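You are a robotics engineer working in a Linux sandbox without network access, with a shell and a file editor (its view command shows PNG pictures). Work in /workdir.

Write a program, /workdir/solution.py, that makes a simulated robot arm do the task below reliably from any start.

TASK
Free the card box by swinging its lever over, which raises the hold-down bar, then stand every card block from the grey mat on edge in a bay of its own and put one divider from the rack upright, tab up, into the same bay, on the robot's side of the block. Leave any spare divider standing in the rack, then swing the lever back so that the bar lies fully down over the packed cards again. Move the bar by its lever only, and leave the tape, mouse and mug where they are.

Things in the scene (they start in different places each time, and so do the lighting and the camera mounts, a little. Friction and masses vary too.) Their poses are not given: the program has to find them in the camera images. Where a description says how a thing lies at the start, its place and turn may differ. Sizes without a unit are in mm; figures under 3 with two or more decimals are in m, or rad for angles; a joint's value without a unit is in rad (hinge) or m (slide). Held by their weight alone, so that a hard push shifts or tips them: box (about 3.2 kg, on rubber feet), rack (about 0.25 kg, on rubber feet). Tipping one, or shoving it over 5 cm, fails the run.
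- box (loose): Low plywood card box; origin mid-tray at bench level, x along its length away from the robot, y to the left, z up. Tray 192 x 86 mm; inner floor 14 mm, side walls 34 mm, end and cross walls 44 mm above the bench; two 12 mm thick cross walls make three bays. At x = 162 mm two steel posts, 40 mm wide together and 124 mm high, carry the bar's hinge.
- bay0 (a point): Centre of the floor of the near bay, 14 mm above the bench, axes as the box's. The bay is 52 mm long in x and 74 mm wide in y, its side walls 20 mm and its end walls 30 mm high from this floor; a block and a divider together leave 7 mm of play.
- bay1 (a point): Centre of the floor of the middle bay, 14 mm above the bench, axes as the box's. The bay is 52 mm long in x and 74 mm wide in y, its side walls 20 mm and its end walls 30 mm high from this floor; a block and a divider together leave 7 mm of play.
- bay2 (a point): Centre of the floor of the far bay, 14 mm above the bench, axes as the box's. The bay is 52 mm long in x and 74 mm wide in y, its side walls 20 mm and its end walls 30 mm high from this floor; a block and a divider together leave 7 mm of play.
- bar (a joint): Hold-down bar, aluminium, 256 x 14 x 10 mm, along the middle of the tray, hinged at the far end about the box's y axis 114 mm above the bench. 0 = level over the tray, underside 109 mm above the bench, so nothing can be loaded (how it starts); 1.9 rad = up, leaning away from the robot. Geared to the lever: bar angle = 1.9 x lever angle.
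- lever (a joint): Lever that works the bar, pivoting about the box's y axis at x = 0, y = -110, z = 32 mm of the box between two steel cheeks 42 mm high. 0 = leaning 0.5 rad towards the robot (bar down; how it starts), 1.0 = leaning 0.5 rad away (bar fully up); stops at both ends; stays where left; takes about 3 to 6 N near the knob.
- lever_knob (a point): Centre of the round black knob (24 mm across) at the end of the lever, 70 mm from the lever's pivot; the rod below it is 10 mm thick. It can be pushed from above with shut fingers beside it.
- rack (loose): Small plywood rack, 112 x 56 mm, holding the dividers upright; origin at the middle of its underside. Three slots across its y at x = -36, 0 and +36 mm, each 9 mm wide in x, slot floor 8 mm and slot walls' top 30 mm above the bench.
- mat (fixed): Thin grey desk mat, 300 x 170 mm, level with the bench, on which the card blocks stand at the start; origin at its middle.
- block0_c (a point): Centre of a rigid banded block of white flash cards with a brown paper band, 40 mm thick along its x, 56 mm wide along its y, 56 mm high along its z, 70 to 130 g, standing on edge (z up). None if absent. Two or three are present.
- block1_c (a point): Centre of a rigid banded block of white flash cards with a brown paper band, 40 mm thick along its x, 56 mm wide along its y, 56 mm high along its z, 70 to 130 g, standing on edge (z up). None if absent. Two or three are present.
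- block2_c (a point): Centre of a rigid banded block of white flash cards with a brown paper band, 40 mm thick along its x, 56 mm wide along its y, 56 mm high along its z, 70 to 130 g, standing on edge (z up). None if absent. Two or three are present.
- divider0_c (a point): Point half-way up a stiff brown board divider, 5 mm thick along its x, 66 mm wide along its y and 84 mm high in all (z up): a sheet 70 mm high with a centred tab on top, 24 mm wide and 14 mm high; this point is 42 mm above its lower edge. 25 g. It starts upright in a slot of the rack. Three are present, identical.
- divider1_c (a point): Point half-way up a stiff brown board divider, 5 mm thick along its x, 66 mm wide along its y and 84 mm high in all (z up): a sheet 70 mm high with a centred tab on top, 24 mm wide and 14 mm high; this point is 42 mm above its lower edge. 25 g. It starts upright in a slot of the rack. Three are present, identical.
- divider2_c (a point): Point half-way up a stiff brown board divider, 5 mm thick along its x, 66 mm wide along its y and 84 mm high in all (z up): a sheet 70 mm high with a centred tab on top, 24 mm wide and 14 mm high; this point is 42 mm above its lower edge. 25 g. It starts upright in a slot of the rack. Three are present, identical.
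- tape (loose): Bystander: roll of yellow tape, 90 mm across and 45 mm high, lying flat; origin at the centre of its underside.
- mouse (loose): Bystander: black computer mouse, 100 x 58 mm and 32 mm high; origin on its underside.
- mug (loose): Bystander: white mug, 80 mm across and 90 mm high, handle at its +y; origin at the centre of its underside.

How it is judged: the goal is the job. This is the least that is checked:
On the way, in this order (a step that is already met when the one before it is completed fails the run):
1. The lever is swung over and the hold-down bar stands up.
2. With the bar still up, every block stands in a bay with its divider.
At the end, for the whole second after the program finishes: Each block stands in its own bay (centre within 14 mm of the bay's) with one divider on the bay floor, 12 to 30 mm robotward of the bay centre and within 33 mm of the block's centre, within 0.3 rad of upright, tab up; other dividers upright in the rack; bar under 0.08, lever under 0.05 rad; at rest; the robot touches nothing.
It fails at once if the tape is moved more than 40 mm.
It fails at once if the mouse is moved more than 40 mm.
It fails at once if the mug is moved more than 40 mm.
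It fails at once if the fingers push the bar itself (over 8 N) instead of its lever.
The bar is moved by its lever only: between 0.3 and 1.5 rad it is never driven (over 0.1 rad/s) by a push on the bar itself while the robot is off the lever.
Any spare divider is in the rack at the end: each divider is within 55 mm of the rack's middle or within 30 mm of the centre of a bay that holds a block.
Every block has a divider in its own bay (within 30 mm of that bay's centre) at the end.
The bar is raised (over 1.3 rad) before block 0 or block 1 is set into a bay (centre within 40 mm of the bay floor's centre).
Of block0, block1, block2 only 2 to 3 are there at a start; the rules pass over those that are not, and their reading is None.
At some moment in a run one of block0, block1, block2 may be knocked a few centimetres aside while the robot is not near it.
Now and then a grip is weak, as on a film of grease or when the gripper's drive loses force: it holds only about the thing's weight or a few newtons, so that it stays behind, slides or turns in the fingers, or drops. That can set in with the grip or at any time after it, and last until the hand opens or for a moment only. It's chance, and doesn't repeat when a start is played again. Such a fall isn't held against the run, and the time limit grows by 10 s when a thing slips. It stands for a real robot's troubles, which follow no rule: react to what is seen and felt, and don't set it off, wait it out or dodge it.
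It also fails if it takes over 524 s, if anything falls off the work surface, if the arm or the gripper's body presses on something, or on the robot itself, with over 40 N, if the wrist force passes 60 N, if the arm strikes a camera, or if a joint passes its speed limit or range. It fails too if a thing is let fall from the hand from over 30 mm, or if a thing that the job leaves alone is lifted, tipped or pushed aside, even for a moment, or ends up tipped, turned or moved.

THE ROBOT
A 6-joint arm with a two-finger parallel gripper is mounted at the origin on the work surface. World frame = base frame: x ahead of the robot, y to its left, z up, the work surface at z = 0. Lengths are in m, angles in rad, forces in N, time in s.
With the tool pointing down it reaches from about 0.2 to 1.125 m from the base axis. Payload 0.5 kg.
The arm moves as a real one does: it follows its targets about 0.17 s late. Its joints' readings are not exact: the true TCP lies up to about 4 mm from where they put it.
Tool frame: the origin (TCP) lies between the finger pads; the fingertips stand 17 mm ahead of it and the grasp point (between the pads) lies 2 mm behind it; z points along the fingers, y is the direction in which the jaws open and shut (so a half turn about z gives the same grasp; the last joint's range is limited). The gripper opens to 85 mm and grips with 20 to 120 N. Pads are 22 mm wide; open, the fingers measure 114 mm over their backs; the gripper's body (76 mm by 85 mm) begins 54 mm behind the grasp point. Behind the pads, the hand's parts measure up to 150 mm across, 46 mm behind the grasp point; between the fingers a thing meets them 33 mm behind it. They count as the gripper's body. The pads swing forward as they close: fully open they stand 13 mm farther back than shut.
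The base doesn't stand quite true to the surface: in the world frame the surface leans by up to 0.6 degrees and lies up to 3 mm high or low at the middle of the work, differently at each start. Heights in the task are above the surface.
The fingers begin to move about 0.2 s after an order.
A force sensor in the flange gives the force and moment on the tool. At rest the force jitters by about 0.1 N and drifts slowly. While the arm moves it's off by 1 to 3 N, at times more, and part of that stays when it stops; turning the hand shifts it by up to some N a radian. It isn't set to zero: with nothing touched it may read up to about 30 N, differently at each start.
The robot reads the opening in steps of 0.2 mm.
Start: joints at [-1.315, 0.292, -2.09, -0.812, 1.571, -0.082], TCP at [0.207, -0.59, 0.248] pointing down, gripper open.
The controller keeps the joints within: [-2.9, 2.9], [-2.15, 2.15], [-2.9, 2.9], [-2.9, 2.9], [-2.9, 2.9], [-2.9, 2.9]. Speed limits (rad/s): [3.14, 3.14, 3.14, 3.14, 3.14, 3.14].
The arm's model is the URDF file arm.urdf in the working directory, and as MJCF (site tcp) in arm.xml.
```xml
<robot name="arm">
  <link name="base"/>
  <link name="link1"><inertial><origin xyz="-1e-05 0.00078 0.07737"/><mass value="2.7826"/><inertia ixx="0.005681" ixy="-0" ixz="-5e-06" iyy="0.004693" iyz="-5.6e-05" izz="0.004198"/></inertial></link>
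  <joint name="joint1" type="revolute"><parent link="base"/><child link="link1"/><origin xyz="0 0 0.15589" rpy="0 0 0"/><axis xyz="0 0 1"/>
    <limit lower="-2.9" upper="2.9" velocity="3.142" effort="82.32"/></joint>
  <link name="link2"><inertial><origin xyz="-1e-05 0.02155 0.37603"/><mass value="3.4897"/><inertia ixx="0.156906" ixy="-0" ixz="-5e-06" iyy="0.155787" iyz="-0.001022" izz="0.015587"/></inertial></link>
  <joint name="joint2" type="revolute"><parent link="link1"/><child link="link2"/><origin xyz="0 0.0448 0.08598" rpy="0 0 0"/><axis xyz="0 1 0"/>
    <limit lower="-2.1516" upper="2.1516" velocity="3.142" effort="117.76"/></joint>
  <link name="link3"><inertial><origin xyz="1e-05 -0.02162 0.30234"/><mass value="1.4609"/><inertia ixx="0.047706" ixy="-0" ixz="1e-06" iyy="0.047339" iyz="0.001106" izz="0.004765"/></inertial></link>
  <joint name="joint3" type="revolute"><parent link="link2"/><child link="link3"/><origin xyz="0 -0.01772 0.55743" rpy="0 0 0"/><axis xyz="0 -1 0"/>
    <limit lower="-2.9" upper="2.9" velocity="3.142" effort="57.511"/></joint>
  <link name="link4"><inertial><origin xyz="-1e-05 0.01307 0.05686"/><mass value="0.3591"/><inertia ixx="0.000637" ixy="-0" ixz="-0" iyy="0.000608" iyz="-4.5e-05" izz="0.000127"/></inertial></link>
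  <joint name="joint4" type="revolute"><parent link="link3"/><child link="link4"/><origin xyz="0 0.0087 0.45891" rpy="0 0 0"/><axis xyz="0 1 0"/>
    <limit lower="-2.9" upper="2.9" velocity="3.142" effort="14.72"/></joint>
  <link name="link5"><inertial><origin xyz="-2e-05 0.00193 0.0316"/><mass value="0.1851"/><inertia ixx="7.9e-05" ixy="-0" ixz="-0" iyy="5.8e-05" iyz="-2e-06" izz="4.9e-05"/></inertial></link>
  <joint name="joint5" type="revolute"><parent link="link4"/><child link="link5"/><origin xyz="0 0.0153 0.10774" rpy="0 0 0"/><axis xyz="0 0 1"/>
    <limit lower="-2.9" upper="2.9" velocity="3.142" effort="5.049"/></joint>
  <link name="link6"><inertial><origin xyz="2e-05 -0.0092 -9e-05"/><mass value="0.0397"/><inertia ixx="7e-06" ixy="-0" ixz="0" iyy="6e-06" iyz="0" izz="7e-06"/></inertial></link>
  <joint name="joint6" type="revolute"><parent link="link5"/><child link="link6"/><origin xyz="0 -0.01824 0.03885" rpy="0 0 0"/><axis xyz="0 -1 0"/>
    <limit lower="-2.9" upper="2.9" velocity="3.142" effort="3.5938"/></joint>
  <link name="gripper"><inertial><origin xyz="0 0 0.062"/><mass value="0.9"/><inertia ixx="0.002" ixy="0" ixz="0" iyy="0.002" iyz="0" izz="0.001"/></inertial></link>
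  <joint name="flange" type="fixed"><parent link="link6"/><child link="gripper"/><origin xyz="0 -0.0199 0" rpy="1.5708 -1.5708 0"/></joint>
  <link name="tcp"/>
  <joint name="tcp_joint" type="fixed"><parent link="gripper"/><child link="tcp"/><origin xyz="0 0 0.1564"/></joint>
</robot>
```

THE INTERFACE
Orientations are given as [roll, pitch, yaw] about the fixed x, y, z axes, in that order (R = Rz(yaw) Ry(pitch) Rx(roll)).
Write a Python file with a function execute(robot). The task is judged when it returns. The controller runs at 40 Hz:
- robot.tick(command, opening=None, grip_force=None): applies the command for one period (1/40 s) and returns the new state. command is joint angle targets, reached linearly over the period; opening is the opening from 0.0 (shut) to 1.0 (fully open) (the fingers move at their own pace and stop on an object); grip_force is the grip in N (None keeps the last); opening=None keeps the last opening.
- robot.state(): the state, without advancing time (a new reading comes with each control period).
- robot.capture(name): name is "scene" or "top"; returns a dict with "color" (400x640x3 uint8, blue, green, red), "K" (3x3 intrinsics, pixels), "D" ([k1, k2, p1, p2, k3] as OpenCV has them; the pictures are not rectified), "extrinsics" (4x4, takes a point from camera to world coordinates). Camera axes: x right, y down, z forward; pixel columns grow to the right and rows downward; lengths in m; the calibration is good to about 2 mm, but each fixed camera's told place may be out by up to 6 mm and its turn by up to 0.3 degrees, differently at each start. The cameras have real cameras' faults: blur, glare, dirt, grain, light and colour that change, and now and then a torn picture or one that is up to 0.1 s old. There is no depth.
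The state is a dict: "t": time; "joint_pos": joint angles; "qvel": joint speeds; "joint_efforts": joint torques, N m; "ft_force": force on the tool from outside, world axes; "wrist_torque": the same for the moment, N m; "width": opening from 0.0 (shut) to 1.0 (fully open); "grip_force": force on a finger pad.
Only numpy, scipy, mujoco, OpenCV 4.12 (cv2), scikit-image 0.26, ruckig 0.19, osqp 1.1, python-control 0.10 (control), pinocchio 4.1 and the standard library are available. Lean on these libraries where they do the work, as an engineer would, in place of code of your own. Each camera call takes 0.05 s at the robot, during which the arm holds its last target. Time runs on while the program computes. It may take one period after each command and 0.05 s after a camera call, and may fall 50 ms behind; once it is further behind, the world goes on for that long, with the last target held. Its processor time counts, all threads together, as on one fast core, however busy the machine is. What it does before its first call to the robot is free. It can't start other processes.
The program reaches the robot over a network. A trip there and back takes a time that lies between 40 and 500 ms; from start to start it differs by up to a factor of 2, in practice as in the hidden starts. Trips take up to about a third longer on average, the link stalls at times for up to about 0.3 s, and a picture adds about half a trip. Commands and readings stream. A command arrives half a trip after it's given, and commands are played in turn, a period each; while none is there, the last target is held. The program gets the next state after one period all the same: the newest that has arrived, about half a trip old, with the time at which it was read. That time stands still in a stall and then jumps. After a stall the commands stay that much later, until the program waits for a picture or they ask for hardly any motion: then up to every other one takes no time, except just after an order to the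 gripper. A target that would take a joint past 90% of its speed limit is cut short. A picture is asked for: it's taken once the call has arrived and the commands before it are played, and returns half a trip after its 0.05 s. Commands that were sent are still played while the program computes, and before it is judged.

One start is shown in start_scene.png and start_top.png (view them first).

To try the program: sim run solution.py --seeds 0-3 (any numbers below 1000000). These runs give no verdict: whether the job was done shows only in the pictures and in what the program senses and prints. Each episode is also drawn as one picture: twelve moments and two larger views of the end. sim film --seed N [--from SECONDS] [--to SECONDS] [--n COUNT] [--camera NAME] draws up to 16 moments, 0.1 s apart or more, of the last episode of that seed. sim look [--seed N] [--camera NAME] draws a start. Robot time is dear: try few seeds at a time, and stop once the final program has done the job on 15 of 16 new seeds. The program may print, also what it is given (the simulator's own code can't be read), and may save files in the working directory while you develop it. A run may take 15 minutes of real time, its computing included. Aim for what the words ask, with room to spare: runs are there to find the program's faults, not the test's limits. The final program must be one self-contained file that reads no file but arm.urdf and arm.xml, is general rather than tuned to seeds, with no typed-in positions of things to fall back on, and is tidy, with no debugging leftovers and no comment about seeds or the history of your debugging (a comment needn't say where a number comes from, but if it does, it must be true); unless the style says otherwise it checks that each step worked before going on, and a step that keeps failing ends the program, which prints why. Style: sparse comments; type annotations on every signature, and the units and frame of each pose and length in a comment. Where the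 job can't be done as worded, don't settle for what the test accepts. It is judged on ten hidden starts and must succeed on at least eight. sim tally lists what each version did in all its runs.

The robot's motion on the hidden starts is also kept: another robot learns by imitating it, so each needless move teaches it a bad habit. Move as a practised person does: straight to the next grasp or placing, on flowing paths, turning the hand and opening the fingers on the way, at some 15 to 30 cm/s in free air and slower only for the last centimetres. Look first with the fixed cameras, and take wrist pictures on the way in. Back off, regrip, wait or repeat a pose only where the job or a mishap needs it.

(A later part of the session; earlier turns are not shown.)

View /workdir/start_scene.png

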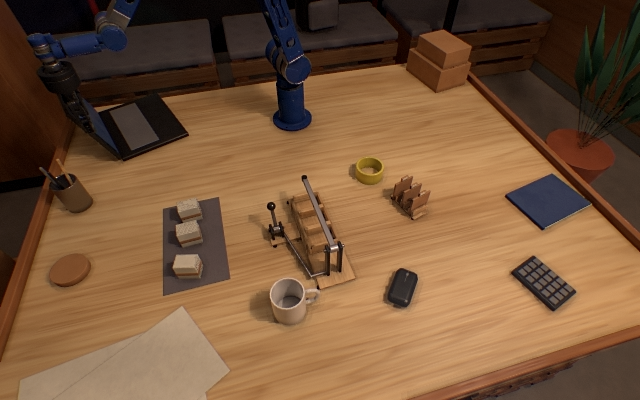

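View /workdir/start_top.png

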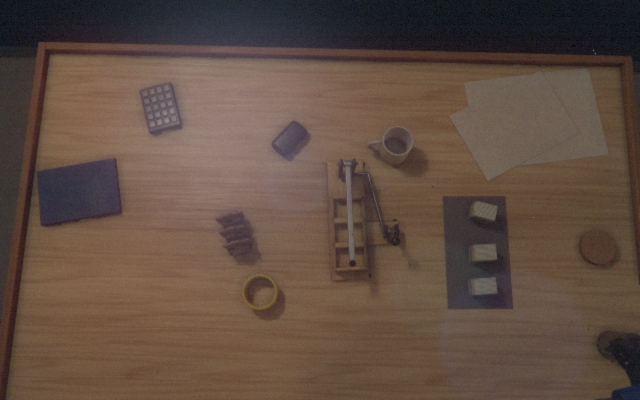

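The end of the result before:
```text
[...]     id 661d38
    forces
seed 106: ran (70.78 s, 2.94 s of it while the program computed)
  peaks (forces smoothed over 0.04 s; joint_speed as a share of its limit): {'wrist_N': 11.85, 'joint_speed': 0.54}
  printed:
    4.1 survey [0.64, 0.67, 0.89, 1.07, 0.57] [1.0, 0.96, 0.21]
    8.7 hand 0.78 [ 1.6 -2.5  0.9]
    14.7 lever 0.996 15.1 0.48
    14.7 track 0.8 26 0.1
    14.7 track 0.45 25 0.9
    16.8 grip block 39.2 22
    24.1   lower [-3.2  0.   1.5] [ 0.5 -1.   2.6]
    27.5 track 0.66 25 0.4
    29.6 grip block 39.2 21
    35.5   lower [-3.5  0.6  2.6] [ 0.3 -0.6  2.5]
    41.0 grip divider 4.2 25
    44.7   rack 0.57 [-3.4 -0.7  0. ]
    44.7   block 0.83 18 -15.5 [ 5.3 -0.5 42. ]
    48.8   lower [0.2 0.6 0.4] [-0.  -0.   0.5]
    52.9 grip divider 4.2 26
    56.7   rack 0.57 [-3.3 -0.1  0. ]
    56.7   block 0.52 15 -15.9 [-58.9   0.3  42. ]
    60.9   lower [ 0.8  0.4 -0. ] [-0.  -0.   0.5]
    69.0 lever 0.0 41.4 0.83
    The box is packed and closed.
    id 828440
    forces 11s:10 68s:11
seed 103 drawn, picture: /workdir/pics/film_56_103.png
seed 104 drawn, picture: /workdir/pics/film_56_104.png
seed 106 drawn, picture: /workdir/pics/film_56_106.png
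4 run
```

```bash
cd /workdir/dev; cat grab.py t10.py; python - <<'E'
import pickle,cv2,numpy as np
T,C,D=pickle.load(open('data/r_661d38.pkl','rb'))
cv2.imwrite('/tmp/m.png',cv2.resize(np.vstack([C[0][2]['color'],C[1][2]['color']]),None,fx=2,fy=2,interpolation=cv2.INTER_CUBIC))
E
```

View /tmp/m.png

```text
import numpy as np, pickle, hashlib, time
def execute(robot):
    s=robot.state(); q=np.array(s['joint_pos']); ts=[s['t']]
    out={'scene':[],'top':[],'state':s}
    for i in range(2):
        for n in ('scene','top'):
            out[n].append(robot.capture(n)); ts.append(robot.state()['t'])
    h=hashlib.md5(np.array(out['top'][0]['extrinsics']).tobytes()).hexdigest()[:6]
    pickle.dump(out,open(f'dev/data/g_{h}.pkl','wb'))
    print('id',h,np.round(ts,3))
    np.set_printoptions(precision=4,suppress=True)
from common import *
import os,time; os.chdir('/workdir')
import p
p.log=lambda *a:print(*a)
class R:
    def __init__(s,i): s.d=load(i)
    def state(s): return s.d['state']
    def capture(s,n): return s.d[n][0]
ims=[]
for i in range(16):
    t=time.process_time(); r=R(i); j=p.Job(r); print(i,len(j.blocks),round(time.process_time()-t,2))
    im=r.d['top'][0]['color'].copy(); v=j.first['top']
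    for q in v.project(p.outline(j.surroundings(),v.eye,[])[0]).reshape(-1,2): cv2.circle(im,tuple(int(a+.5) for a in q),0,(0,255,0))
    ims.append(im[50:370,100:560])
sheet(ims,4)
```

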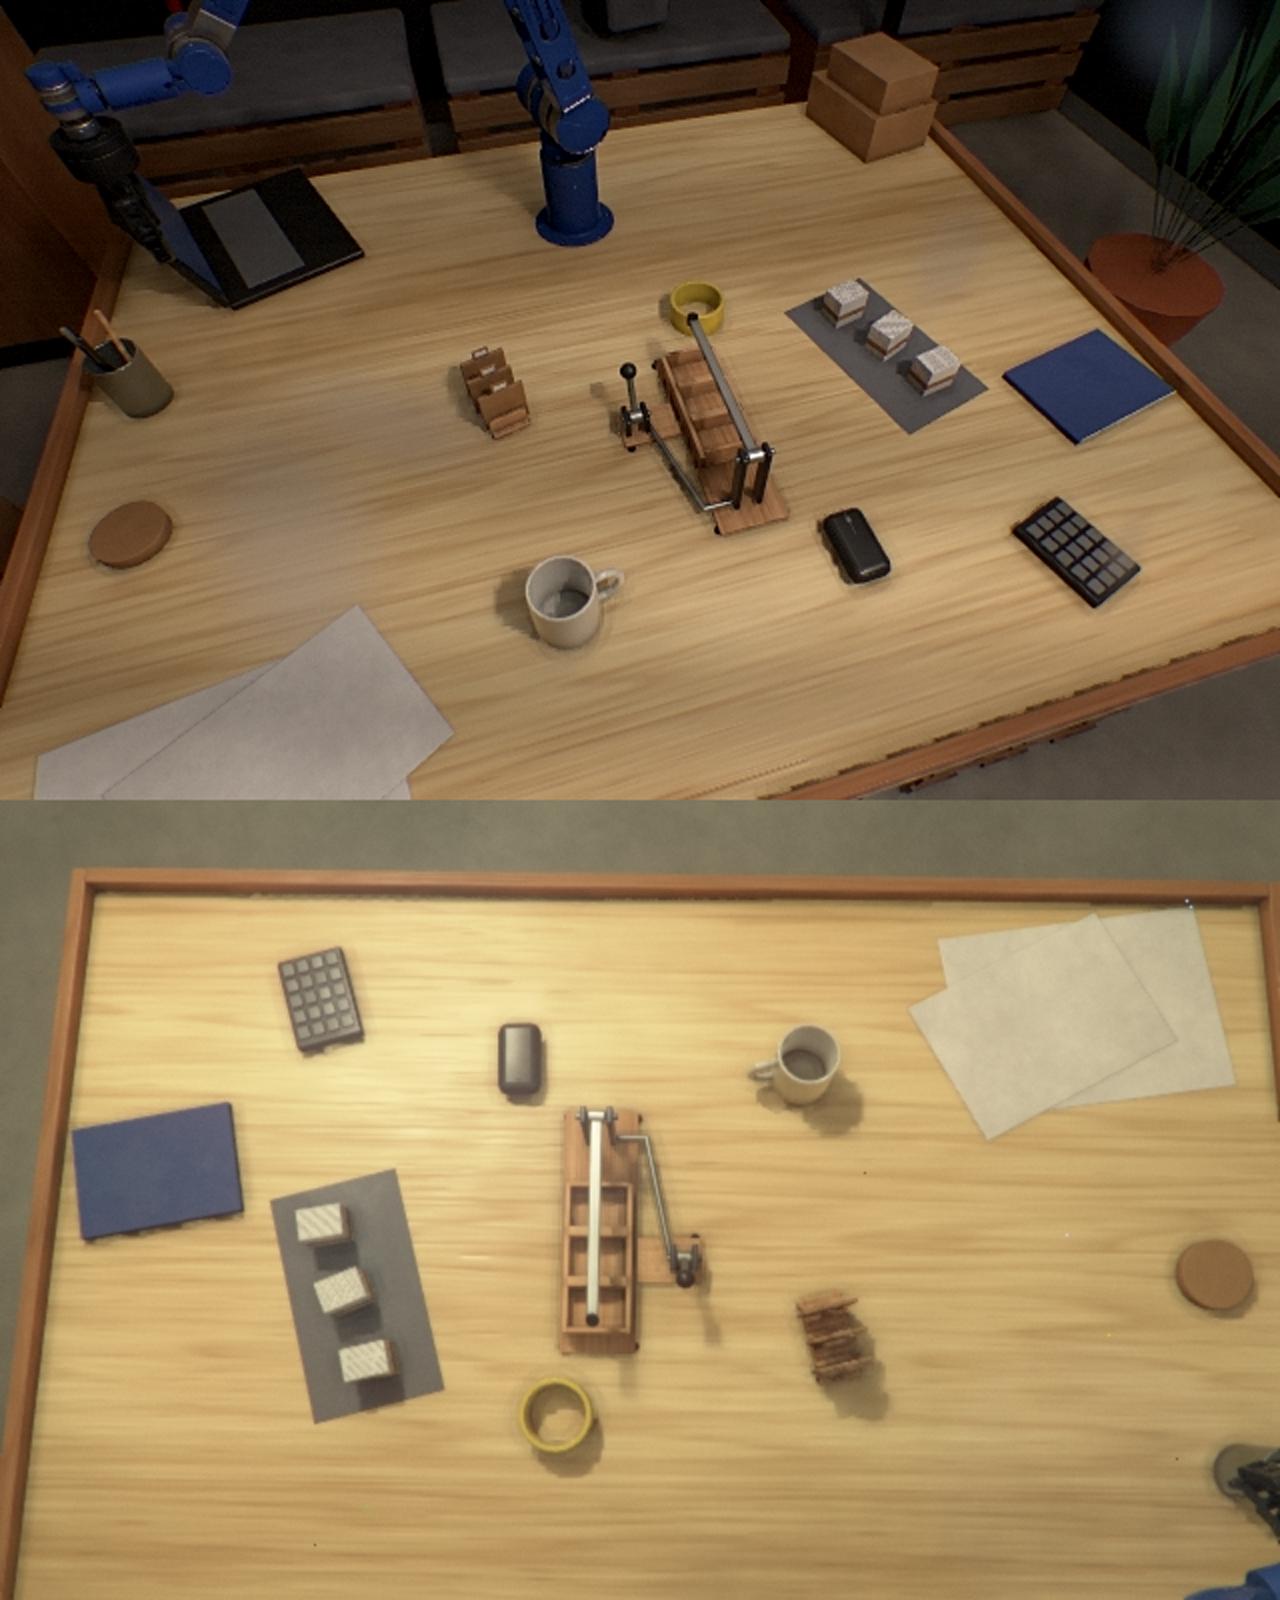

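```bash
cd /workdir; sed -i 's/range(2)/range(1)/' dev/grab.py; sim run dev/grab.py --seeds 200-231 | grep " id " > dev/ids2.txt; cd dev; wc -l ids2.txt; cat > t25.py <<'E'
from common import *
import os,time,sys,glob; os.chdir('/workdir')
import p
np.set_printoptions(precision=2,suppress=True)
def starts():
    out=[(str(i),load(i)) for i in range(16)]
    for n,h in (('101','b8677d'),('103','b70998'),('104','77c869'),('105','661d38'),('106','828440')):
        T,C,D=pickle.load(open(f'dev/data/r_{h}.pkl','rb')); out.append((n,dict(scene=[C[0][2]],top=[C[1][2]],state=out[0][1]['state'])))
    for k,l in enumerate(open('dev/ids2.txt')): out.append((str(200+k),pickle.load(open(f'dev/data/g_{l.split()[1]}.pkl','rb'))))
    return out
class R:
    def __init__(s,d): s.d=d
    def state(s): return s.d['state']
    def capture(s,n): return s.d[n][0]
def one(a):
    n,d=a; msg=[]; p.log=lambda *a:msg.append(a)
    j=p.Job.__new__(p.Job); j.robot=R(d); j.arm=p.Arm(j.robot); j.lever=0; t=time.process_time(); ok=j.survey()
    im=d['top'][0]['color'].copy(); v=j.first['top']
    for q in v.project(p.outline(j.surroundings(),v.eye,[])[0]).reshape(-1,2): cv2.circle(im,tuple(int(a+.5) for a in q),0,(0,255,0))
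    im=im[50:370,100:560].copy(); cv2.putText(im,n,(5,20),0,.6,(0,0,255))
    rk=crop(d['scene'][0],j.first['scene'],[(p.filled_rack(range(3)),j.rack)],j.rack[:3,3]+[0,0,.04],33,4); cv2.putText(rk,n,(5,20),0,.6,(0,0,255))
    return f"{n} {ok} {msg[0][1:]} {len(j.blocks)} {time.process_time()-t:.1f} {j.rack[:2,3]} {p.heading(j.rack):.2f}",im,rk
if __name__=='__main__':
    import multiprocessing as mp
    S=starts(); res=mp.Pool(4).map(one,S)
    for r in res: print(r[0])
    sheet([r[1] for r in res[16:36]],4,'/tmp/m.png'); sheet([r[1] for r in res[36:]],4,'/tmp/m2.png'); sheet([r[2] for r in res],8,'/tmp/m3.png')
E
OMP_NUM_THREADS=1 python t25.py
```

```text
32 ids2.txt
0 True ([0.55, 0.55, 0.62, 1.18, 0.62], [1.0, 0.86, 0.74, 0.07]) 3 3.9 [ 0.43 -0.28] -0.03
1 True ([0.56, 0.53, 0.85, 0.98, 0.88], [1.0, 0.96, 0.74, 0.21]) 3 3.7 [ 0.58 -0.25] 0.04
2 True ([0.65, 0.57, 0.95, 1.16, 0.57], [1.0, 0.99, 0.86, 0.2]) 3 3.5 [ 0.43 -0.42] -0.41
3 True ([0.53, 0.79, 0.54, 0.86, 0.49], [1.0, 0.91, 0.77, 0.31]) 3 3.8 [ 0.59 -0.31] 0.00
4 True ([0.79, 0.71, 0.83, 1.16, 0.86], [1.0, 0.97, 0.86]) 3 3.8 [ 0.51 -0.22] 0.04
5 True ([0.51, 0.68, 0.65, 1.03, 0.57], [1.0, 0.98, 0.26, 0.16]) 2 4.1 [0.54 0.22] -0.38
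6 True ([0.67, 0.62, 0.59, 0.6, 0.51], [1.0, 0.93, 0.2, 0.13]) 2 3.7 [0.58 0.36] -0.04
7 True ([0.58, 0.69, 0.87, 1.07, 0.56], [1.0, 0.96, 0.94, 0.33]) 3 3.8 [ 0.48 -0.26] 0.12
8 True ([0.48, 0.66, 0.72, 0.74, 0.49], [1.0, 0.78, 0.15, 0.05]) 2 3.9 [0.52 0.29] -0.12
9 True ([0.54, 0.53, 0.94, 1.06, 0.43], [1.0, 0.99, 0.25, 0.21]) 2 3.7 [0.57 0.36] 0.29
10 True ([0.71, 0.61, 1.02, 1.21, 0.74], [1.0, 0.88, 0.23, 0.12]) 2 3.8 [ 0.62 -0.32] 0.35
11 True ([0.78, 0.56, 0.86, 0.98, 0.65], [1.0, 0.98, 0.68, 0.12]) 3 3.8 [0.39 0.23] -0.28
12 True ([0.46, 0.73, 0.88, 1.13, 0.45], [1.0, 0.95, 0.91, 0.26]) 3 3.7 [ 0.44 -0.32] -0.33
13 True ([0.65, 0.56, 0.72, 0.78, 0.52], [1.0, 1.0, 0.27, 0.13]) 2 4.3 [ 0.5  -0.26] -0.25
14 True ([0.36, 0.66, 0.72, 1.03, 0.25], [1.0, 0.91, 0.12, 0.1]) 2 3.9 [0.52 0.35] 0.32
15 True ([0.62, 0.68, 0.84, 1.13, 0.52], [1.0, 0.78, 0.23, 0.18]) 2 3.9 [0.57 0.2 ] -0.31
101 True ([0.53, 0.64, 0.72, 0.99, 0.79], [1.0, 1.0, 0.95, 0.18]) 3 3.7 [ 0.45 -0.23] 0.06
103 True ([0.57, 0.61, 0.93, 1.17, 0.51], [1.0, 0.89, 0.77, 0.17]) 3 3.7 [0.46 0.37] 0.15
104 True ([0.8, 0.59, 0.88, 1.01, 0.51], [1.0, 0.96, 0.9, 0.2]) 3 2.9 [0.49 0.4 ] 0.19
105 False ([0.47, 0.75, 0.88, 1.38, 0.11], [1.0, 0.92, 0.89, 0.24]) 3 2.8 [0.78 0.18] -1.54
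106 True ([0.64, 0.67, 0.89, 1.07, 0.57], [1.0, 0.96, 0.21]) 2 3.7 [0.46 0.3 ] 0.03
200 True ([0.8, 0.68, 1.16, 1.25, 0.61], [1.0, 0.93, 0.42, 0.34]) 2 3.9 [0.6  0.26] -0.34
201 True ([0.53, 0.51, 1.15, 1.16, 0.57], [1.0, 0.95, 0.27, 0.24]) 2 2.7 [0.51 0.21] -0.21
202 True ([0.58, 0.65, 0.82, 1.06, 0.54], [1.0, 0.92, 0.89]) 3 3.3 [ 0.6  -0.35] 0.26
203 True ([0.63, 0.65, 0.9, 0.98, 0.58], [1.0, 0.87, 0.77, 0.21]) 3 3.8 [0.53 0.44] 0.03
204 True ([0.56, 0.66, 1.16, 1.21, 0.4], [1.0, 0.93, 0.92, 0.15]) 3 3.7 [0.43 0.34] -0.12
205 True ([0.48, 0.71, 1.17, 1.25, 0.37], [1.0, 0.82, 0.66]) 3 2.8 [0.46 0.41] -0.09
206 True ([0.47, 0.6, 0.58, 0.91, 0.6], [1.0, 1.0, 0.98, 0.29]) 3 3.2 [ 0.42 -0.23] 0.25
207 True ([0.47, 0.67, 0.78, 0.89, 0.39], [1.0, 0.73, 0.19, 0.09]) 2 3.5 [ 0.45 -0.22] 0.07
208 True ([0.56, 0.62, 0.39, 0.57, 0.46], [1.0, 0.92, 0.81, 0.41]) 3 3.7 [ 0.47 -0.44] -0.08
209 True ([0.46, 0.76, 1.0, 1.31, 0.53], [1.0, 0.79, 0.69, 0.32]) 3 2.5 [ 0.55 -0.21] 0.15
210 True ([0.51, 0.81, 0.85, 1.08, 0.47], [1.0, 0.94, 0.91]) 3 3.2 [ 0.42 -0.26] -0.21
211 True ([0.6, 0.53, 0.96, 1.09, 0.54], [1.0, 0.93, 0.82, 0.15]) 3 3.8 [0.51 0.33] 0.01
212 True ([0.58, 0.64, 1.05, 1.29, 0.6], [1.0, 0.85, 0.41, 0.25]) 2 3.8 [ 0.54 -0.41] -0.15
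213 True ([0.62, 0.74, 0.61, 0.84, 0.44], [1.0, 0.97, 0.93, 0.22]) 3 4.0 [0.49 0.34] -0.22
214 True ([0.6, 0.69, 1.02, 1.13, 0.41], [1.0, 0.94, 0.78]) 3 3.9 [ 0.51 -0.31] -0.27
215 True ([0.45, 0.58, 1.13, 1.07, 0.49], [1.0, 0.93, 0.92, 0.28]) 3 4.2 [0.41 0.22] -0.06
216 True ([0.58, 0.71, 0.95, 1.22, 0.46], [1.0, 0.92, 0.25]) 2 3.8 [ 0.39 -0.41] -0.13
217 True ([0.57, 0.55, 0.69, 0.9, 0.54], [1.0, 0.89, 0.89, 0.08]) 3 3.8 [ 0.48 -0.32] 0.00
218 True ([0.5, 0.71, 0.92, 1.27, 0.64], [1.0, 0.81, 0.08]) 2 3.8 [ 0.62 -0.29] -0.22
219 True ([0.58, 0.6, 0.57, 0.63, 0.56], [1.0, 0.74, 0.2, 0.09]) 2 4.0 [ 0.47 -0.26] 0.01
220 True ([0.47, 0.75, 0.32, 0.84, 0.57], [1.0, 0.98, 0.88]) 3 3.6 [ 0.5  -0.24] 0.28
221 True ([0.59, 0.73, 0.82, 1.12, 0.46], [1.0, 0.89, 0.84, 0.25]) 3 3.7 [0.52 0.32] -0.29
222 True ([0.43, 0.7, 0.71, 1.04, 0.32], [1.0, 0.99, 0.96, 0.25]) 3 3.7 [0.45 0.28] 0.17
223 True ([0.55, 0.58, 0.89, 1.02, 0.64], [1.0, 0.79, 0.23]) 2 3.5 [ 0.57 -0.36] 0.06
224 True ([0.52, 0.75, 0.95, 1.12, 0.35], [1.0, 0.95, 0.87, 0.28]) 3 4.9 [0.51 0.31] 0.36
225 True ([0.7, 0.57, 0.98, 1.13, 0.44], [1.0, 0.86, 0.1, 0.08]) 2 3.7 [0.45 0.28] 0.09
226 True ([0.44, 0.74, 0.8, 1.04, 0.44], [1.0, 0.86, 0.84, 0.19]) 3 3.9 [0.56 0.32] -0.27
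227 True ([0.5, 0.68, 0.93, 1.07, 0.49], [1.0, 0.98, 0.23, 0.1]) 2 3.8 [ 0.56 -0.32] 0.19
228 True ([0.74, 0.77, 0.76, 1.19, 0.5], [1.0, 0.88, 0.43, 0.3]) 2 4.1 [0.53 0.25] 0.04
229 True ([0.73, 0.55, 0.86, 1.05, 0.48], [1.0, 0.93, 0.84, 0.13]) 3 4.3 [0.51 0.39] -0.09
230 True ([0.57, 0.62, 0.91, 1.08, 0.82], [1.0, 0.92, 0.89]) 3 4.1 [ 0.41 -0.22] 0.18
231 True ([0.5, 0.65, 0.99, 1.25, 0.42], [1.0, 0.92, 0.88, 0.31]) 3 3.8 [ 0.48 -0.31] -0.14
```

View /tmp/m3.png

View /tmp/m.png

View /tmp/m2.png

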